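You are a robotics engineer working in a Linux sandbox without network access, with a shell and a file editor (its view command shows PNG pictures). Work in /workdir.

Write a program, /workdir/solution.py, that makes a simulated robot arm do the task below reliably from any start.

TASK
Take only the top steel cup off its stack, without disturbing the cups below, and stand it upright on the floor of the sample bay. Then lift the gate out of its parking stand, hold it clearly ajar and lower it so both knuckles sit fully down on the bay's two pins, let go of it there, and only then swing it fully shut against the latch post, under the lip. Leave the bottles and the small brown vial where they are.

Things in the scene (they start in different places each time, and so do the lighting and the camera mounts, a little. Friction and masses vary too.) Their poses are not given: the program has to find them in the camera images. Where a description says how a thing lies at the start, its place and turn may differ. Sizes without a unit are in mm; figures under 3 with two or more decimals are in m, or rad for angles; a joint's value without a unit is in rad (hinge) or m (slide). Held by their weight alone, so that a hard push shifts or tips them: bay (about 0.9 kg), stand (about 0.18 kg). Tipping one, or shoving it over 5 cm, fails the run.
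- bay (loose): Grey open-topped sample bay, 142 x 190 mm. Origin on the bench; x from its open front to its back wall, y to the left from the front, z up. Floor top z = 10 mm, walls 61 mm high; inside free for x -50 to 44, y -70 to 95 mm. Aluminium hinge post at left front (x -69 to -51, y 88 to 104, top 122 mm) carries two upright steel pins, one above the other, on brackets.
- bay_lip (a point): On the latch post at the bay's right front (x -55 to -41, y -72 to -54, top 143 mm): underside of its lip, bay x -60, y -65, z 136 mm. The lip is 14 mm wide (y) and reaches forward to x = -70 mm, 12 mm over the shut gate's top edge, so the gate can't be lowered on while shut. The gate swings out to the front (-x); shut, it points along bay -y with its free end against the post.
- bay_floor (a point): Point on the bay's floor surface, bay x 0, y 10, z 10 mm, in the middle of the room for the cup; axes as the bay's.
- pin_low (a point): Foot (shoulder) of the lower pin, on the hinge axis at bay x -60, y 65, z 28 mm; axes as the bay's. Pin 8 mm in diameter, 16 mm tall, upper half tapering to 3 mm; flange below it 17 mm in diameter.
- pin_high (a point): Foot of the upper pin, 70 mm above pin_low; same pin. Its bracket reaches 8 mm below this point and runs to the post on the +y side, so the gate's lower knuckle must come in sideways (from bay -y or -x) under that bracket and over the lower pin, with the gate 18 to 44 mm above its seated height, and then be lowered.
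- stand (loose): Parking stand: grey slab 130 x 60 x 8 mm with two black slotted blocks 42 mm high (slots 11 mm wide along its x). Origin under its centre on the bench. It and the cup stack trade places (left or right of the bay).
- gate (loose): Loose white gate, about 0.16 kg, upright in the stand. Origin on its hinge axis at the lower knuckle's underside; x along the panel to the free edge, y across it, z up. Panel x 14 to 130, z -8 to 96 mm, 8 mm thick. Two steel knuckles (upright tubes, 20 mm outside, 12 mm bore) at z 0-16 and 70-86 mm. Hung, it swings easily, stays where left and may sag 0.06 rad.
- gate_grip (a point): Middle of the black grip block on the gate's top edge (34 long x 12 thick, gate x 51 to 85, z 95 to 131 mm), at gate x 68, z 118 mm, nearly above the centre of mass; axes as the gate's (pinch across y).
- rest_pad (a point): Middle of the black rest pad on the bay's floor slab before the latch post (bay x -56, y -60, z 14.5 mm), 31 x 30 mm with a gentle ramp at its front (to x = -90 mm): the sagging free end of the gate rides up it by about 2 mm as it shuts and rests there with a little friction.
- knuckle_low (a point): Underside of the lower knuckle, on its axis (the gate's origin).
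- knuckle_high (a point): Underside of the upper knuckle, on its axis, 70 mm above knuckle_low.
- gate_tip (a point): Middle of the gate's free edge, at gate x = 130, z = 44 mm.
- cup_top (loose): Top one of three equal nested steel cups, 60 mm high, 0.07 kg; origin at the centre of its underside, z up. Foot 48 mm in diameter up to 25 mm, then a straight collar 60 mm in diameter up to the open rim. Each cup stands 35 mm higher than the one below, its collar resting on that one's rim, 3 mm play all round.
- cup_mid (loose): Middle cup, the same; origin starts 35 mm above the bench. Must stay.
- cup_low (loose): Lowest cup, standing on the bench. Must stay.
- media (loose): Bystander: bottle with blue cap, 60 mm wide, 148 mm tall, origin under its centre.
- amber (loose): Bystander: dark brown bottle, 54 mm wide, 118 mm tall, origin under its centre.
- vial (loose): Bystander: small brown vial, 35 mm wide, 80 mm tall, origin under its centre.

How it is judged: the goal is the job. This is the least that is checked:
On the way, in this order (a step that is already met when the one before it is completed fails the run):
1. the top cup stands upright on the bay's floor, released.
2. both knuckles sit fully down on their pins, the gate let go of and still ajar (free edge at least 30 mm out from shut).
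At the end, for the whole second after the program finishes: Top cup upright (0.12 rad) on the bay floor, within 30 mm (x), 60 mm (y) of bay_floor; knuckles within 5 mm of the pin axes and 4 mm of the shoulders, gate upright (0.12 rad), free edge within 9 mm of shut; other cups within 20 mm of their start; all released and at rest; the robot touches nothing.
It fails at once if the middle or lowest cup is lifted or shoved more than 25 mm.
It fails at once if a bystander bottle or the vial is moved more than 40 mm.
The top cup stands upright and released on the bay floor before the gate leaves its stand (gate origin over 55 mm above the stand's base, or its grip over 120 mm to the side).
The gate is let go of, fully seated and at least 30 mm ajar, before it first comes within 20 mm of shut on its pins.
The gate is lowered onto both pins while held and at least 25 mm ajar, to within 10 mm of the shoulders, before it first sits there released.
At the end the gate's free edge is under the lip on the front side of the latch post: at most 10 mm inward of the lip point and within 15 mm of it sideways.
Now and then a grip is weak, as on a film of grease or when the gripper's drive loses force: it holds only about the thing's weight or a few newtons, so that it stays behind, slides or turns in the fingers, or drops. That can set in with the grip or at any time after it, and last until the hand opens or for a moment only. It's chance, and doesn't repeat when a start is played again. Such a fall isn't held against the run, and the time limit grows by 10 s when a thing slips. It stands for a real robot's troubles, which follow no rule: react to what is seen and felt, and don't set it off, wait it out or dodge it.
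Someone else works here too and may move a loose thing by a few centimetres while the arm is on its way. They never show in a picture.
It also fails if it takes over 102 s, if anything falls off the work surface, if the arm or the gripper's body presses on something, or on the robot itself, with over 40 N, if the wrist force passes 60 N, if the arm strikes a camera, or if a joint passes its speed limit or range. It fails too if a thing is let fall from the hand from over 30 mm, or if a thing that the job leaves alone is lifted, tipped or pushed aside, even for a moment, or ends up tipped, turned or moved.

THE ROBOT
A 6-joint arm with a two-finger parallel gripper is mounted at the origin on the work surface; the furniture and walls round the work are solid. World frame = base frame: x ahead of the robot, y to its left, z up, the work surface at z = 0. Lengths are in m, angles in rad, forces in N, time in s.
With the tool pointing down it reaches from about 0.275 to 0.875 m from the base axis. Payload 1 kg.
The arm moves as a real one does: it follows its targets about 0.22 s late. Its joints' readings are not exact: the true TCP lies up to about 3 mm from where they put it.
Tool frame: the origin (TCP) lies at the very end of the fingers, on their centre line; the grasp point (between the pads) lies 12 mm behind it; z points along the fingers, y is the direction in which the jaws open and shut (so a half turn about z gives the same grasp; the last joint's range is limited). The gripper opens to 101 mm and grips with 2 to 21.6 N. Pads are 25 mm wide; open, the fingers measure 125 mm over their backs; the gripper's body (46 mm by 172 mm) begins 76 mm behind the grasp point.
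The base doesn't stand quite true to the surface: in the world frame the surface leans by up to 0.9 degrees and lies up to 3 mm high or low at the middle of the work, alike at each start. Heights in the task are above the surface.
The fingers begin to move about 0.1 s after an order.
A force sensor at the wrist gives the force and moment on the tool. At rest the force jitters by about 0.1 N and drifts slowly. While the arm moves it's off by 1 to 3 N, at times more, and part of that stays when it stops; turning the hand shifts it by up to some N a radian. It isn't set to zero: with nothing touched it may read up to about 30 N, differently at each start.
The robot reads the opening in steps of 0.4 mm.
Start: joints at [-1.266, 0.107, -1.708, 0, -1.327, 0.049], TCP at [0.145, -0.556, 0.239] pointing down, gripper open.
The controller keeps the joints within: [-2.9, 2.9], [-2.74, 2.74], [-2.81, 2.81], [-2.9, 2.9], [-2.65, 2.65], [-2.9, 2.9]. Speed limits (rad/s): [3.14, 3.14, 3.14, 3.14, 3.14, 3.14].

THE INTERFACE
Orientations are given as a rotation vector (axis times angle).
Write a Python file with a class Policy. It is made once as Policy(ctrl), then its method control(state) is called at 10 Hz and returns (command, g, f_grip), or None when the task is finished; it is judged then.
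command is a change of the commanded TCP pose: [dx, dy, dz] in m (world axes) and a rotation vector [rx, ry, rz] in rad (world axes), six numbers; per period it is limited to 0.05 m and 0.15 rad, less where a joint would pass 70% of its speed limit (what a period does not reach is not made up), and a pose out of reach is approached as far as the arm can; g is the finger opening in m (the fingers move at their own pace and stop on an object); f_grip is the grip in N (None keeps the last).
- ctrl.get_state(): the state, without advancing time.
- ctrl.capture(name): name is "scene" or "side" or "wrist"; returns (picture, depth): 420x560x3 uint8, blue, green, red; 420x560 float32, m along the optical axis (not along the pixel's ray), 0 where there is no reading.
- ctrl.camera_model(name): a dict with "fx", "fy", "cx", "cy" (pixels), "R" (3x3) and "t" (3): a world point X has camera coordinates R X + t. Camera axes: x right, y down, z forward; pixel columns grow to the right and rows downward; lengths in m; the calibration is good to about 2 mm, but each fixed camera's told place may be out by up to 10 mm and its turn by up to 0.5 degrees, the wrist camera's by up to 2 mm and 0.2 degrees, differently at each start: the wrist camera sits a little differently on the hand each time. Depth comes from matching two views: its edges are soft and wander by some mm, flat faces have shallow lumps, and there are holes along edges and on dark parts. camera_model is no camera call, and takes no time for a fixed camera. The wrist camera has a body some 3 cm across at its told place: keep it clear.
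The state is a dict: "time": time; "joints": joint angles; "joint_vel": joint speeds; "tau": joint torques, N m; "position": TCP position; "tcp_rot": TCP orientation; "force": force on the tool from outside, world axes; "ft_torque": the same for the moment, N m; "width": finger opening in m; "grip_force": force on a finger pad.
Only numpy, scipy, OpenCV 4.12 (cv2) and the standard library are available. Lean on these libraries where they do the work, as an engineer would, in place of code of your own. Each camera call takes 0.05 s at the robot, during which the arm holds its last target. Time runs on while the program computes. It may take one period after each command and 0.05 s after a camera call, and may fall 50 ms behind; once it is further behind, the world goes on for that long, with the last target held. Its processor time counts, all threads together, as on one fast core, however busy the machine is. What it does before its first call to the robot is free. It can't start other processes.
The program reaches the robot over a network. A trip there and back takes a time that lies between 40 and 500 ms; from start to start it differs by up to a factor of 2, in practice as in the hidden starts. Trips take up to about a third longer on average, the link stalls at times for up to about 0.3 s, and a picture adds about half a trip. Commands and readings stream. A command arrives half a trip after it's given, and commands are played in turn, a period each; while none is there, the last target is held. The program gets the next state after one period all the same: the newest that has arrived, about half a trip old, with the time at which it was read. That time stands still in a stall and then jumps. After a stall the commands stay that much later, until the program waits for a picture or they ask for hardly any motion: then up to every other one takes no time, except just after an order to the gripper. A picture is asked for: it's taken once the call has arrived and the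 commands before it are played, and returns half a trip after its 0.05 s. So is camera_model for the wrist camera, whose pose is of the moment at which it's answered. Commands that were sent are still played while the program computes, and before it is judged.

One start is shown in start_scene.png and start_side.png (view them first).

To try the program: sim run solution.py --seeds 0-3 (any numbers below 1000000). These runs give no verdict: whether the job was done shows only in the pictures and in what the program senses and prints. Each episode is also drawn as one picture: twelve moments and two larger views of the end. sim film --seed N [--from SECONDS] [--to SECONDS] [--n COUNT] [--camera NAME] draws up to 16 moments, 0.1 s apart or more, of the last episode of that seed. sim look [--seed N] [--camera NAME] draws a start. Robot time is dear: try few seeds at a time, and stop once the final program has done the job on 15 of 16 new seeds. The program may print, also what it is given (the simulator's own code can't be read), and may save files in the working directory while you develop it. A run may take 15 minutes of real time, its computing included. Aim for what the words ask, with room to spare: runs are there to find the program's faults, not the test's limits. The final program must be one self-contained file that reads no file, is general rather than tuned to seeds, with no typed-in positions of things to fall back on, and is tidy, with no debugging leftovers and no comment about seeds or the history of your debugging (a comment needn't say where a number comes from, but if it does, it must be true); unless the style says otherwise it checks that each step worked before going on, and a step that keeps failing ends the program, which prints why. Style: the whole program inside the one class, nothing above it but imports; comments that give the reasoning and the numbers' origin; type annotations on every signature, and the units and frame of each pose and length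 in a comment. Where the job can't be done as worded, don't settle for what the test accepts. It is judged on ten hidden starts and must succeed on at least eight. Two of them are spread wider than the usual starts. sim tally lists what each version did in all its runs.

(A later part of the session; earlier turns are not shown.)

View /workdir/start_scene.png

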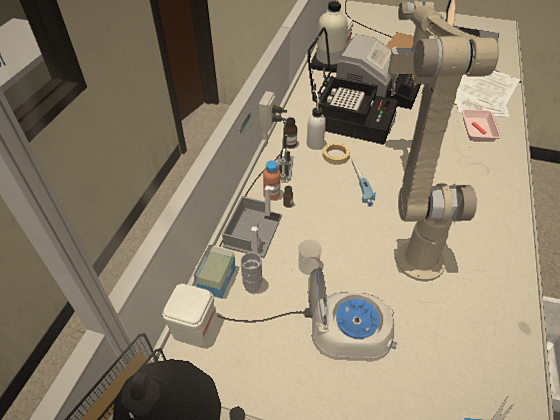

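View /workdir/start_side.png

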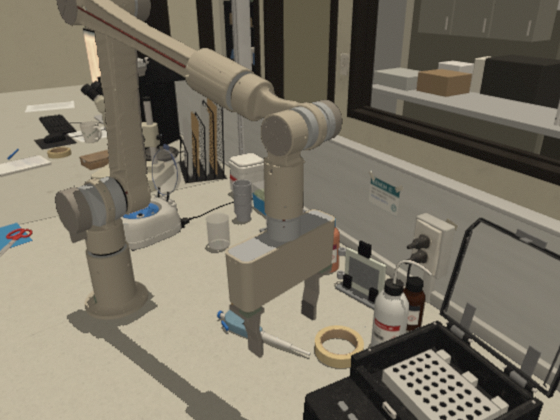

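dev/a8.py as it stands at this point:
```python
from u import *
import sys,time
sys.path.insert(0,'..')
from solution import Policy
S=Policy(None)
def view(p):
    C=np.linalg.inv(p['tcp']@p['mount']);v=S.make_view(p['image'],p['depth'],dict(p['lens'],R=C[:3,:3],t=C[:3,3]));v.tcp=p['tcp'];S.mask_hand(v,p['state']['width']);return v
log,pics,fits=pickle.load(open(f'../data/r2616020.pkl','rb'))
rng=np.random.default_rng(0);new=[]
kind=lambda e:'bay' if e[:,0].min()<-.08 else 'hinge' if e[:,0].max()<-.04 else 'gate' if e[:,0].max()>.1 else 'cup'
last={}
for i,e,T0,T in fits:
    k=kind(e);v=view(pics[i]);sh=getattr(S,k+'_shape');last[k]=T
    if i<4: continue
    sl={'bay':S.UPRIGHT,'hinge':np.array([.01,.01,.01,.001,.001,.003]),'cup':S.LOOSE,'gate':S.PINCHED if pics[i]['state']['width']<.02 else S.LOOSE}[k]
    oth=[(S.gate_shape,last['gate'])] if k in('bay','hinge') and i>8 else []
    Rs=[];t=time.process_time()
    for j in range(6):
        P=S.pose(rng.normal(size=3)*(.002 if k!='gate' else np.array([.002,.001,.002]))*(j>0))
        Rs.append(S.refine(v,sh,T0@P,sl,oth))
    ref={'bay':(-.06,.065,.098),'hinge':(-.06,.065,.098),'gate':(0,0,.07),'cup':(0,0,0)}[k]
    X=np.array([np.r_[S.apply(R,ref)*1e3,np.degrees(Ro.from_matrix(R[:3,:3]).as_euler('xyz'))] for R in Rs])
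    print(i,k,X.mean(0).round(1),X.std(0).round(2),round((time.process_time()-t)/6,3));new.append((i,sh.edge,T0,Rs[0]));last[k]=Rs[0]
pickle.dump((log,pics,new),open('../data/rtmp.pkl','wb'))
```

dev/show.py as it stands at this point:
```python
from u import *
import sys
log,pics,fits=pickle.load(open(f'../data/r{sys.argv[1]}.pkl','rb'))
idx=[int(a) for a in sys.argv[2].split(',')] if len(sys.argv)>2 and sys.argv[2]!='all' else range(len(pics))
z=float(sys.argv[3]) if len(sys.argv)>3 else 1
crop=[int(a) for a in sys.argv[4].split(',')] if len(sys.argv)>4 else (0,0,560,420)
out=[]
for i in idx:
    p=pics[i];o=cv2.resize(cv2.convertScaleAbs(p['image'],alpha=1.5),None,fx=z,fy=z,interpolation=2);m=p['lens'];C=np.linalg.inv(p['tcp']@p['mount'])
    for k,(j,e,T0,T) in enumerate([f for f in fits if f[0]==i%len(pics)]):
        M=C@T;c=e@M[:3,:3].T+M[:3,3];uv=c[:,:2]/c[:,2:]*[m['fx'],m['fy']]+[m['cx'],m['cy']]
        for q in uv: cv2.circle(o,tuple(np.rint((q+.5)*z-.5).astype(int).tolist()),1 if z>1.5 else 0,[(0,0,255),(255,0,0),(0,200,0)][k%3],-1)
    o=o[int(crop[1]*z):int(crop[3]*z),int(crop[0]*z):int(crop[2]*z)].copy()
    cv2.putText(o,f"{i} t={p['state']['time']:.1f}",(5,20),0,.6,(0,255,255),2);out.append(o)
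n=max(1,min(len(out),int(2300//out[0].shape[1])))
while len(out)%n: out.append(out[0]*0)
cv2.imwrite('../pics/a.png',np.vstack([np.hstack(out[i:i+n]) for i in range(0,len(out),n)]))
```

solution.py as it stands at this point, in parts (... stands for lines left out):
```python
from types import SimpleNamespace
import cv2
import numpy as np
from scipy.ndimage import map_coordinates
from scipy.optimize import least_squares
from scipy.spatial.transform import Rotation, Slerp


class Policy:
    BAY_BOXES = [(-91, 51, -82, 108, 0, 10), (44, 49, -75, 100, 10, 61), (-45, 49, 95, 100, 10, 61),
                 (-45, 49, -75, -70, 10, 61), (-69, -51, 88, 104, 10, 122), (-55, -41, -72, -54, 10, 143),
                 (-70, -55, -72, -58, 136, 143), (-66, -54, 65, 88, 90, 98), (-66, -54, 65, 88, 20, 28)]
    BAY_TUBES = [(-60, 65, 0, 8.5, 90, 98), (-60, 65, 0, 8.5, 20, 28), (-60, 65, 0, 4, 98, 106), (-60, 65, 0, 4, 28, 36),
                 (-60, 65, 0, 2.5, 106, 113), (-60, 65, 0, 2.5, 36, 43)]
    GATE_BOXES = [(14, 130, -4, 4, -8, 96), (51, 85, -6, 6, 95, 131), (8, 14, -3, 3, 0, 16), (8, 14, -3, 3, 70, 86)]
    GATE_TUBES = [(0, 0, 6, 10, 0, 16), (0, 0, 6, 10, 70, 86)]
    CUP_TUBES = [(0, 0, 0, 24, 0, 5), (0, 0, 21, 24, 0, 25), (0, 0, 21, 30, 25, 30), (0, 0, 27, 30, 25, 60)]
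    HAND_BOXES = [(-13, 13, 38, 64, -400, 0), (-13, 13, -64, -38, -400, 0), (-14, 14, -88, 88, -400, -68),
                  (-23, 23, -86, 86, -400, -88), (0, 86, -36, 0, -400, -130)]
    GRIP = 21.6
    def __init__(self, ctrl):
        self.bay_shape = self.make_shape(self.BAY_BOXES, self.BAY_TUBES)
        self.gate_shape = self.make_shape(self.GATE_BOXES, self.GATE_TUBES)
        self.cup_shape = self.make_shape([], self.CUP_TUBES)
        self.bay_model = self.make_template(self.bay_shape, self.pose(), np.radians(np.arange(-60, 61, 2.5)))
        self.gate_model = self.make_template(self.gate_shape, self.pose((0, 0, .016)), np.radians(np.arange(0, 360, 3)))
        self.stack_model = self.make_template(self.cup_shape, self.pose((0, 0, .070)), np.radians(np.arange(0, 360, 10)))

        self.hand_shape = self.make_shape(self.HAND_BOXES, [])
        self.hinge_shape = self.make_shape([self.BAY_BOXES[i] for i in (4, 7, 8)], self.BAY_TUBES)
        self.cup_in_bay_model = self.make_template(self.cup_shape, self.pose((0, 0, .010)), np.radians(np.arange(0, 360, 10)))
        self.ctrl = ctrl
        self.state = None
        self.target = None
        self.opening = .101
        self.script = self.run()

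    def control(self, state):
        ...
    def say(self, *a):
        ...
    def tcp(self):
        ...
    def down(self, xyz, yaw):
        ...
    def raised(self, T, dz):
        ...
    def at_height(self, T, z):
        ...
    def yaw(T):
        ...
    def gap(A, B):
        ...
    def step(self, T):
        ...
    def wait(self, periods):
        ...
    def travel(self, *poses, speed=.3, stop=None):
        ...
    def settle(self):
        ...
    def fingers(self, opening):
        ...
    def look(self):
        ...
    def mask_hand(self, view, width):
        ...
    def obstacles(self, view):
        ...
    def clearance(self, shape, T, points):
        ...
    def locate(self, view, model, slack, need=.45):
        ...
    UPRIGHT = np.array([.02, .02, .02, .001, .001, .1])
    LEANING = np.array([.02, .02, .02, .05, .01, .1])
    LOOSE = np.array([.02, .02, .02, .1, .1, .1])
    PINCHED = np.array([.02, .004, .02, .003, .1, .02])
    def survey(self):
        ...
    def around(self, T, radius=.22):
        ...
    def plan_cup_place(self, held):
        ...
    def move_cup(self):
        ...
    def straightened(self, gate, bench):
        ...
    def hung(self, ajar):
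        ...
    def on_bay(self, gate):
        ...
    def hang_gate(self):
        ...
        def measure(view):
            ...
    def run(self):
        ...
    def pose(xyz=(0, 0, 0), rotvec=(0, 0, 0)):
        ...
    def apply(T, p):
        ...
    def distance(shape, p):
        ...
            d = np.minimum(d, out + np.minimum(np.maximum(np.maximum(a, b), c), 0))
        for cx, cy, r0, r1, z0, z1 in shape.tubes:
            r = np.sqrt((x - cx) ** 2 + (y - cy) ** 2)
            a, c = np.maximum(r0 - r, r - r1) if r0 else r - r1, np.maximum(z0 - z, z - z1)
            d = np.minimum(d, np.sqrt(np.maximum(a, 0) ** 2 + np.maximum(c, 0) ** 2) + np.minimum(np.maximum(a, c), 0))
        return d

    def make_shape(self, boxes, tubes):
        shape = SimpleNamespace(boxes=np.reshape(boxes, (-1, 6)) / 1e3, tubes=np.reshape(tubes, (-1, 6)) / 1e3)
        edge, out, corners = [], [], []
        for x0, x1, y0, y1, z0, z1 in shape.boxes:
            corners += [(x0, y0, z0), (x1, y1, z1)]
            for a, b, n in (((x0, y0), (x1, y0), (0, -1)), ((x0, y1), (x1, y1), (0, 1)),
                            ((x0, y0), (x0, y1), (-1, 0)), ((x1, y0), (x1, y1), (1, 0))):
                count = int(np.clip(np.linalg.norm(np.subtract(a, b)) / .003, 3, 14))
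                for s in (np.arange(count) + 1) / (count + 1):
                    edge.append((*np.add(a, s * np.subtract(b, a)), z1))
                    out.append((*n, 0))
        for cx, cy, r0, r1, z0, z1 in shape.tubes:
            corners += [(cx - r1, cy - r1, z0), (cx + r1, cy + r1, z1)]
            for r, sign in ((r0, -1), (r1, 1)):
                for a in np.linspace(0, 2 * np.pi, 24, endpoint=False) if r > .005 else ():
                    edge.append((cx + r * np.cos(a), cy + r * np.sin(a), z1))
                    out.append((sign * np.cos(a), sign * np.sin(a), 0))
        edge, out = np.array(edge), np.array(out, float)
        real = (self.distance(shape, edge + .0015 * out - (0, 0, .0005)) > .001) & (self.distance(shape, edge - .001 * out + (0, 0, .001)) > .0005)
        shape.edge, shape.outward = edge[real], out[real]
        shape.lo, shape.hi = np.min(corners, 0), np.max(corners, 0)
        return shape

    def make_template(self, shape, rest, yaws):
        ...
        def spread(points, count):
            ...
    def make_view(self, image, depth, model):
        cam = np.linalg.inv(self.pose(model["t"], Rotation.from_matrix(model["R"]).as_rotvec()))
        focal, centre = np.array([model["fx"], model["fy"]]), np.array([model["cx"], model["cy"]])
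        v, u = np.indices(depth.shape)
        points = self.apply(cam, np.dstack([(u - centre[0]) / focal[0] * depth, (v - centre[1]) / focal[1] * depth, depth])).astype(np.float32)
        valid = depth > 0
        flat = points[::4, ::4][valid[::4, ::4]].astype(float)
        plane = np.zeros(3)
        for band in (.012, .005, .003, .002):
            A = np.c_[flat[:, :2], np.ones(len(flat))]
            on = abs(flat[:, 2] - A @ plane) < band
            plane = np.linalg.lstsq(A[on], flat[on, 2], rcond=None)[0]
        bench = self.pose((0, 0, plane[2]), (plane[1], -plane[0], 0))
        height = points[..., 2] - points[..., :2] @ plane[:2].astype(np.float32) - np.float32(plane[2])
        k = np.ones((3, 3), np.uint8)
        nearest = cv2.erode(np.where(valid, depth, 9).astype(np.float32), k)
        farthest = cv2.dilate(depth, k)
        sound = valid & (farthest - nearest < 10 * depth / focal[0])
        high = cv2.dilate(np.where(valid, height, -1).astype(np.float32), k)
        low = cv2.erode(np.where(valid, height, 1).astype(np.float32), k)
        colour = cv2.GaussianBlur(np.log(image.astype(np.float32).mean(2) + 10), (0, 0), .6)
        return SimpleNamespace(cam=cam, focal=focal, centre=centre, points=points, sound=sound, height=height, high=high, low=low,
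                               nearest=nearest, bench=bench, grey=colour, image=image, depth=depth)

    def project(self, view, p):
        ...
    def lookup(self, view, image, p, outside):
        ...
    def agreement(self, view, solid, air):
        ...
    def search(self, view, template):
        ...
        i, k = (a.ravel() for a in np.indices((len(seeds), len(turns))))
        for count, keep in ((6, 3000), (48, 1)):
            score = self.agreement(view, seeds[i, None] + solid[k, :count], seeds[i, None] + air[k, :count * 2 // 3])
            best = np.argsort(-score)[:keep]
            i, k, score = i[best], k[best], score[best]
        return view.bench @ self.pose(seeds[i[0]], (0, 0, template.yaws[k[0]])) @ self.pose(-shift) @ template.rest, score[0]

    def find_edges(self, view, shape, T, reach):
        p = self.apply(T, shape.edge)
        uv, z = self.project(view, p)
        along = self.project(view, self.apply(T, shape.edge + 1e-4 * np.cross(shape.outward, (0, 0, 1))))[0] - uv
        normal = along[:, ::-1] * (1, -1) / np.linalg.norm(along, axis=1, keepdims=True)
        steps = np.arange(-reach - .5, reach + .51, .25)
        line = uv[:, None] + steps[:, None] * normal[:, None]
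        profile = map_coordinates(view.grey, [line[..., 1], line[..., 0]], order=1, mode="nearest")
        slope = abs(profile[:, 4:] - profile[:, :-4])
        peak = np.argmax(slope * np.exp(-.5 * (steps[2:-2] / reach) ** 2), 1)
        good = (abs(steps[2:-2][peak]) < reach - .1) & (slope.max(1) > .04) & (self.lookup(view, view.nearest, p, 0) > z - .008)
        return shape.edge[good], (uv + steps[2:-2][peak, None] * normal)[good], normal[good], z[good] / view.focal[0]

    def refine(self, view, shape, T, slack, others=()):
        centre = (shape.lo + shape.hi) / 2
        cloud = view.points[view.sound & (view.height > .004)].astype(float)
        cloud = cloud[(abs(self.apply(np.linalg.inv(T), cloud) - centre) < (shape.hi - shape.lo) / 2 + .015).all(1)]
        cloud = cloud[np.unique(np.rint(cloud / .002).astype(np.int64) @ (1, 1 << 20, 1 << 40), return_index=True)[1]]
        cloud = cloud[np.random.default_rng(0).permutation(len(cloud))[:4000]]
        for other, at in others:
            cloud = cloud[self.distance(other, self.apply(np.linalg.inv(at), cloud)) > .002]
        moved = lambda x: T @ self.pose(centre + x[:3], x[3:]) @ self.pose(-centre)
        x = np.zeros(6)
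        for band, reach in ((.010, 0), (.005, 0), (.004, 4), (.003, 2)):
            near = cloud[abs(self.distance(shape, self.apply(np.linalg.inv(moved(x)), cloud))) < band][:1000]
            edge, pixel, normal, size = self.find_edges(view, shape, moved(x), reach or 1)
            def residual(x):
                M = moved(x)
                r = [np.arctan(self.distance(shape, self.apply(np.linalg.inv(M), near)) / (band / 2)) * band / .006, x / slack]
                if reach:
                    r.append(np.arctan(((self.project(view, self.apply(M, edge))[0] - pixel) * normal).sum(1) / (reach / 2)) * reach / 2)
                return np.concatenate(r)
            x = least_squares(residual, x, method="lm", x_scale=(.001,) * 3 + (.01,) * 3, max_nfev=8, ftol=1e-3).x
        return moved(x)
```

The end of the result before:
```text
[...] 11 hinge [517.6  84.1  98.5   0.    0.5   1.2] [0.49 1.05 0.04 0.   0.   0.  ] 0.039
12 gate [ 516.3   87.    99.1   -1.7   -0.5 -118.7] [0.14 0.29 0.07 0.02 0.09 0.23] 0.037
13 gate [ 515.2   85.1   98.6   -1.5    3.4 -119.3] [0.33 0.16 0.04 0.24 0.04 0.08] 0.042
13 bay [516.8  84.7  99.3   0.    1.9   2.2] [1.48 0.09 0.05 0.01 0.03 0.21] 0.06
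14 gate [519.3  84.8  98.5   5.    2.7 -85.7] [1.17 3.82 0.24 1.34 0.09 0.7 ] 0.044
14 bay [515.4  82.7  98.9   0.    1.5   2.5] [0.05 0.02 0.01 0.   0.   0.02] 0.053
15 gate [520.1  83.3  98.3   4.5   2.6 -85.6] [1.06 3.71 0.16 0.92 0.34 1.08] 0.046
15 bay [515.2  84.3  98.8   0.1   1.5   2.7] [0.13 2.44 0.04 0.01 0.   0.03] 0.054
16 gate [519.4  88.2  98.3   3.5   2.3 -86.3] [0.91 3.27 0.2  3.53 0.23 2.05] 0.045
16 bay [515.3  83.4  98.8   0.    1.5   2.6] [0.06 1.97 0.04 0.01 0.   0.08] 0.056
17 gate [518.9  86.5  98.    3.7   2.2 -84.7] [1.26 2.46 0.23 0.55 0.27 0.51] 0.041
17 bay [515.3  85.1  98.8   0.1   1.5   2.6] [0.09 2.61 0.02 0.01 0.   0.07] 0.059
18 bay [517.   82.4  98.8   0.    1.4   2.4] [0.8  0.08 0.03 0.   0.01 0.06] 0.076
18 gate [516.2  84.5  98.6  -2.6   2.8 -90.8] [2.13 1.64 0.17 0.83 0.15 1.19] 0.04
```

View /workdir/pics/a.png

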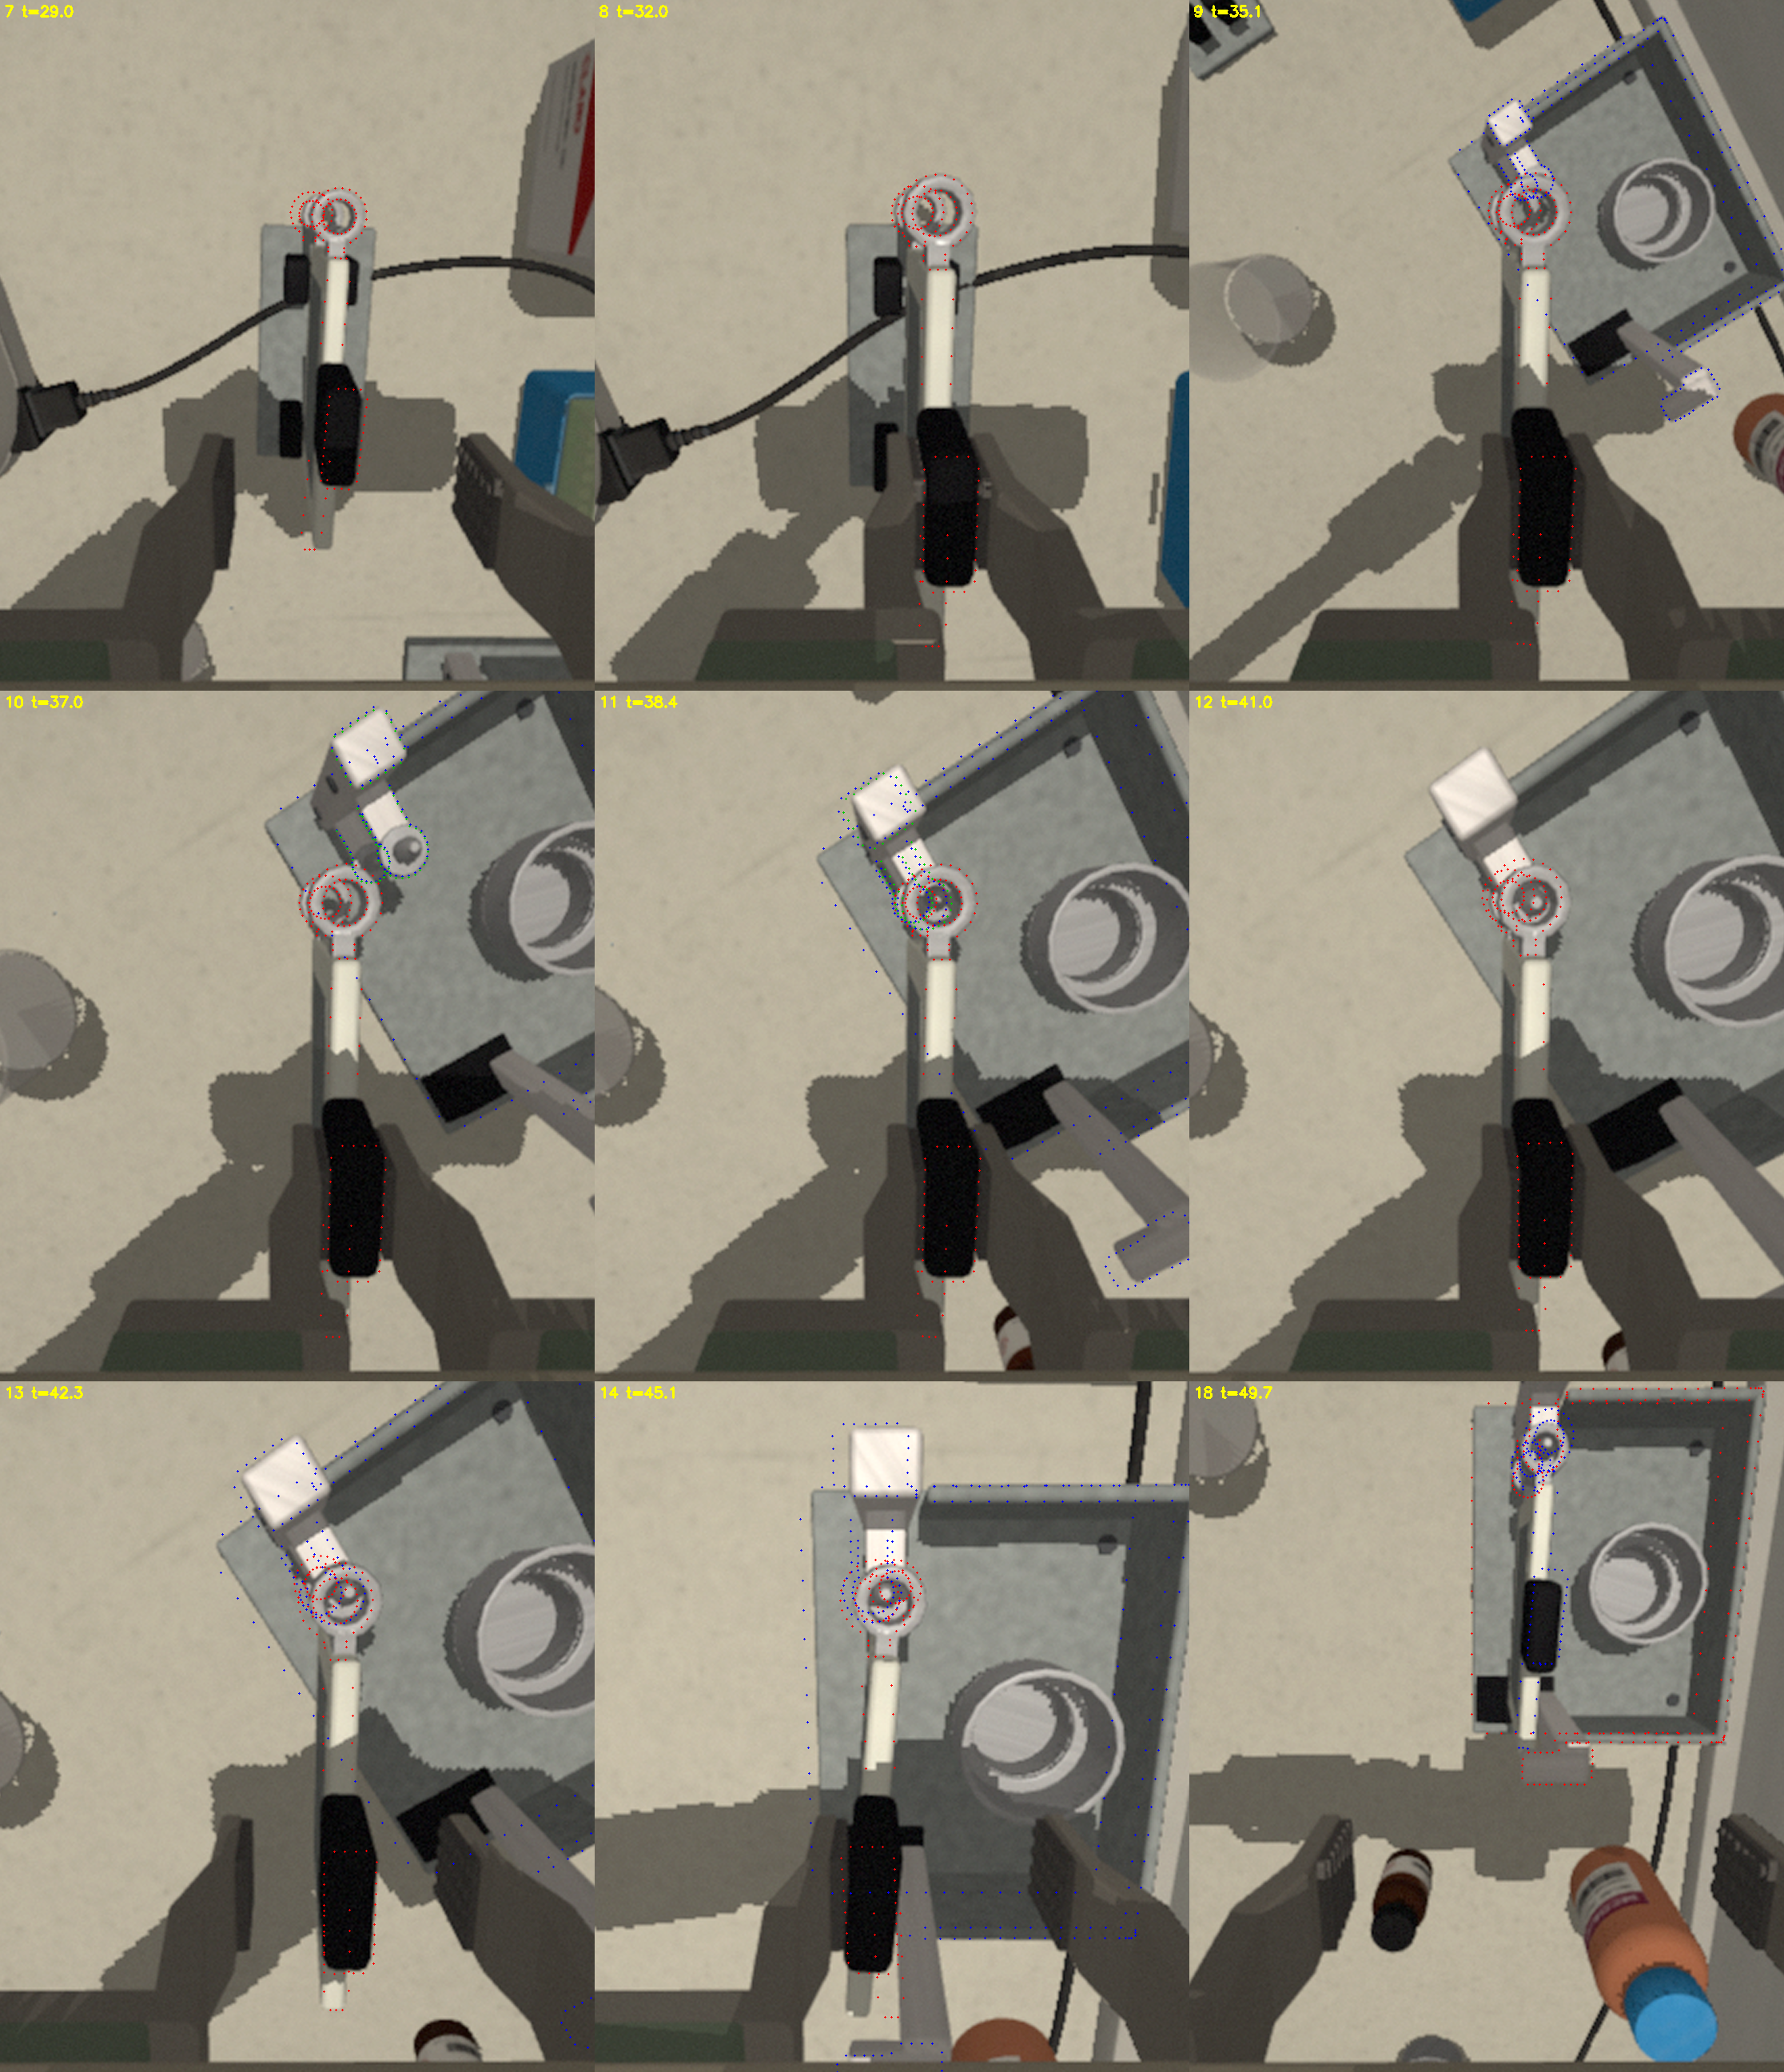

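```bash
cd /workdir; python3 - <<'E'
s=open('solution.py').read()
i=s.index('    def refine(')
s=s[:i]+'''    def refine(self, view, shape, T, slack, others=()):
        centre = (shape.lo + shape.hi) / 2
        cloud = view.points[view.sound & (view.height > .004)].astype(float)
        cloud = cloud[(abs(self.apply(np.linalg.inv(T), cloud) - centre) < (shape.hi - shape.lo) / 2 + .015).all(1)]
        cloud = cloud[np.unique(np.rint(cloud / .002).astype(np.int64) @ (1, 1 << 20, 1 << 40), return_index=True)[1]]
        cloud = cloud[np.random.default_rng(0).permutation(len(cloud))[:2500]]
        for other, at in others:
            cloud = cloud[self.distance(other, self.apply(np.linalg.inv(at), cloud)) > .002]
        sight = (np.linalg.inv(T) @ view.cam)[:3, 3] - shape.skin
        facing = (sight * shape.normal).sum(1) > .05 * np.linalg.norm(sight, axis=1)
        skin, normal = shape.skin[facing], shape.normal[facing]
        tree = cKDTree(skin, balanced_tree=False)
        total = np.zeros(6)
        for band, reach in [(.012, 0)] * 3 + [(.006, 0)] * 3 + [(.004, 3)] * 3 + [(.003, 2)] * 2:
            p = self.apply(np.linalg.inv(T), cloud)
            d, i = tree.query(p, distance_upper_bound=band)
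            p, i, d = p[d < band], i[d < band], d[d < band]
            offset, n = p - skin[i], normal[i]
            beside = d ** 2 - (offset * n).sum(1) ** 2 > .0012 ** 2
            n = np.where(beside[:, None], offset / np.maximum(d, 1e-9)[:, None], n)
            r = (offset * n).sum(1)
            w = 1 / np.hypot(1, r / (band / 3)) / .003
            if reach:
                ep, en, er, size = self.find_edges(view, shape, T, reach)
                p, n, r = np.r_[p, ep], np.r_[n, en], np.r_[r, er * size]
                w = np.r_[w, 1 / np.hypot(1, er / .7) / size / .8]
            A = np.r_[np.c_[n, np.cross(p - centre, n)] * w[:, None], np.diag(1 / slack)]
            x = np.linalg.lstsq(A, np.r_[r * w, -total / slack], rcond=None)[0]
            total += x
            T = T @ self.pose(centre + x[:3], x[3:]) @ self.pose(-centre)
        return T
'''
a=s.index('    def find_edges(');b=s.index('    def refine(')
s=s[:a]+'''    def find_edges(self, view, shape, T, reach):
        p = self.apply(T, shape.edge)
        uv, z = self.project(view, p)
        sight = shape.edge - (np.linalg.inv(T) @ view.cam)[:3, 3]
        across = np.cross(sight, np.cross(shape.outward, (0, 0, 1)))
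        across /= np.linalg.norm(across, axis=1, keepdims=True)
        normal = (self.project(view, self.apply(T, shape.edge + 1e-4 * across))[0] - uv) / 1e-4
        size = 1 / np.linalg.norm(normal, axis=1)
        steps = np.arange(-reach - .5, reach + .51, .25)
        line = uv[:, None] + steps[:, None] * (normal * size[:, None])[:, None]
        profile = map_coordinates(view.grey, [line[..., 1], line[..., 0]], order=1, mode="nearest")
        slope = abs(profile[:, 4:] - profile[:, :-4])
        shift = steps[2:-2][np.argmax(slope * np.exp(-.5 * (steps[2:-2] / reach) ** 2), 1)]
        good = (abs(shift) < reach - .1) & (slope.max(1) > .04) & (self.lookup(view, view.nearest, p, 0) > z - .006)
        return shape.edge[good], across[good], shift[good], size[good]

'''+s[b:]
s=s.replace("from scipy.optimize import least_squares","from scipy.spatial import cKDTree")
s=s.replace('''        return shape
''','''        if skin:
            grid = np.stack(np.meshgrid(*[np.arange(a - .001, b + .002, .0015) for a, b in zip(shape.lo, shape.hi)]), -1).reshape(-1, 3)
            d = self.distance(shape, grid)
            grid, d = grid[abs(d) < .00076], d[abs(d) < .00076]
            n = np.stack([self.distance(shape, grid + e) - self.distance(shape, grid - e) for e in 1e-5 * np.eye(3)], 1)
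            clear = np.linalg.norm(n, axis=1) > 1.5e-5
            shape.normal = n[clear] / np.linalg.norm(n[clear], axis=1, keepdims=True)
            shape.skin = grid[clear] - d[clear, None] * shape.normal
            outside = self.distance(shape, shape.skin + .001 * shape.normal) > .0005
            shape.skin, shape.normal = shape.skin[outside], shape.normal[outside]
        return shape
''')
s=s.replace("def make_shape(self, boxes, tubes):","def make_shape(self, boxes, tubes, skin=True):").replace("self.make_shape(self.HAND_BOXES, [])","self.make_shape(self.HAND_BOXES, [], False)")
s=s.replace('''        plane = np.zeros(3)
        for band in (.012, .005, .003, .002):''','''        plane = np.zeros(3) if self.plane is None else self.plane
        for band in (.012, .005, .003, .002) if self.plane is None else (.005, .003, .002):''')
s=s.replace('''        bench = self.pose((0, 0, plane[2])''','''        self.plane = plane
        bench = self.pose((0, 0, plane[2])''')
s=s.replace("        self.ctrl = ctrl\n","        self.ctrl = ctrl\n        self.plane = None\n")
open('solution.py','w').write(s)
E
cd dev; sed -i 's/^    Rs=\[\];t=/    if k in ("bay","hinge"): T0=v.bench@S.pose(S.apply(np.linalg.inv(v.bench),T0[:3,3]),(0,0,S.yaw(T0)))\n    Rs=[];t=/' a8.py; time OMP_NUM_THREADS=1 python3 a8.py;python3 show.py tmp 7,8,9,10,11,12,13,14,18 2.4 130,20,440,380
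```

View /workdir/pics/a.png

```text
4 cup [ 466.7 -330.9   82.5    0.5    0.2  149.3] [0.02 0.02 0.01 0.01 0.02 0.79] 0.026
5 bay [524.4  83.8  97.9  -0.2   0.3   1.3] [0.04 0.01 0.01 0.   0.   0.01] 0.033
5 cup [577.1  32.7 174.2   0.5   0.3  70.5] [0.02 0.01 0.01 0.03 0.02 0.86] 0.025
6 cup [581.5  28.3   9.5   0.8   1.6  49.7] [0.03 0.07 0.01 0.06 0.06 0.45] 0.021
7 gate [424.8 389.5  87.3  -4.   -0.1 -91.7] [0.1  0.05 0.07 0.27 0.06 0.14] 0.018
8 gate [419.5 390.3 102.5  -0.5   0.2 -92. ] [0.09 0.06 0.06 0.03 0.07 0.06] 0.015
9 gate [ 496.3   83.2  244.7   -0.2    0.  -120.1] [0.   0.01 0.01 0.01 0.01 0.01] 0.013
9 bay [520.4  85.3  98.3   0.    0.6   1.4] [0.01 0.02 0.02 0.   0.   0.01] 0.036
10 gate [ 491.5   84.   128.5   -0.3   -0.8 -120.9] [0.01 0.01 0.02 0.   0.03 0.01] 0.013
10 bay [521.   86.1  97.7   0.    0.5   1.4] [0.01 0.01 0.01 0.   0.   0.01] 0.036
10 hinge [520.8  85.9  97.1   0.1   0.6   1.4] [0.   0.08 0.02 0.   0.   0.  ] 0.012
11 gate [ 518.3   85.2  127.4   -0.3   -0.3 -119.9] [0.02 0.01 0.05 0.01 0.02 0.44] 0.014
11 bay [521.4  85.7  98.1   0.1   0.5   1.3] [0.01 0.01 0.01 0.   0.   0.01] 0.038
11 hinge [521.1  85.3  97.9   0.1   0.6   1.2] [0.19 0.16 0.02 0.   0.01 0.02] 0.011
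12 gate [ 517.9   84.6   98.6   -1.5   -1.  -120.7] [0.01 0.02 0.03 0.01 0.04 0.  ] 0.015
13 gate [ 517.3   83.7   98.5   -1.5    3.4 -120.7] [0.19 0.12 0.1  0.69 0.08 0.55] 0.014
13 bay [519.1  84.6  98.3   0.1   0.6   2.5] [0.01 0.02 0.01 0.   0.   0.01] 0.037
14 gate [520.7  81.3  98.    2.2   2.3 -88.3] [0.67 0.08 0.21 3.55 0.41 2.96] 0.015
14 bay [519.4  82.9  98.3  -0.    0.6   2.5] [0.03 0.02 0.01 0.   0.   0.02] 0.035
15 gate [521.3  81.2  98.1   3.4   2.4 -86.8] [0.18 0.05 0.08 0.78 0.13 0.9 ] 0.016
15 bay [519.3  82.7  98.3  -0.    0.6   2.7] [0.02 0.02 0.02 0.   0.   0.01] 0.036
16 gate [522.3  81.2  98.1   5.9   2.1 -84. ] [0.29 0.01 0.08 1.17 0.17 1.1 ] 0.016
16 bay [519.3  82.8  98.2   0.    0.6   2.5] [0.02 0.   0.01 0.   0.   0.01] 0.035
17 gate [521.   81.3  98.    0.1   2.8 -88. ] [0.1  0.03 0.04 0.09 0.03 0.03] 0.016
17 bay [519.4  82.7  98.2   0.    0.6   2.6] [0.03 0.01 0.03 0.   0.01 0.02] 0.035
18 bay [517.3  82.6  98.1  -0.    0.6   2.3] [0.01 0.01 0.02 0.   0.   0.  ] 0.034
18 gate [515.7  80.5  98.2  -1.9   2.6 -89.9] [0.57 0.24 0.09 0.75 0.1  0.2 ] 0.018

real	0m5.362s
user	0m5.177s
sys	0m0.165s
```

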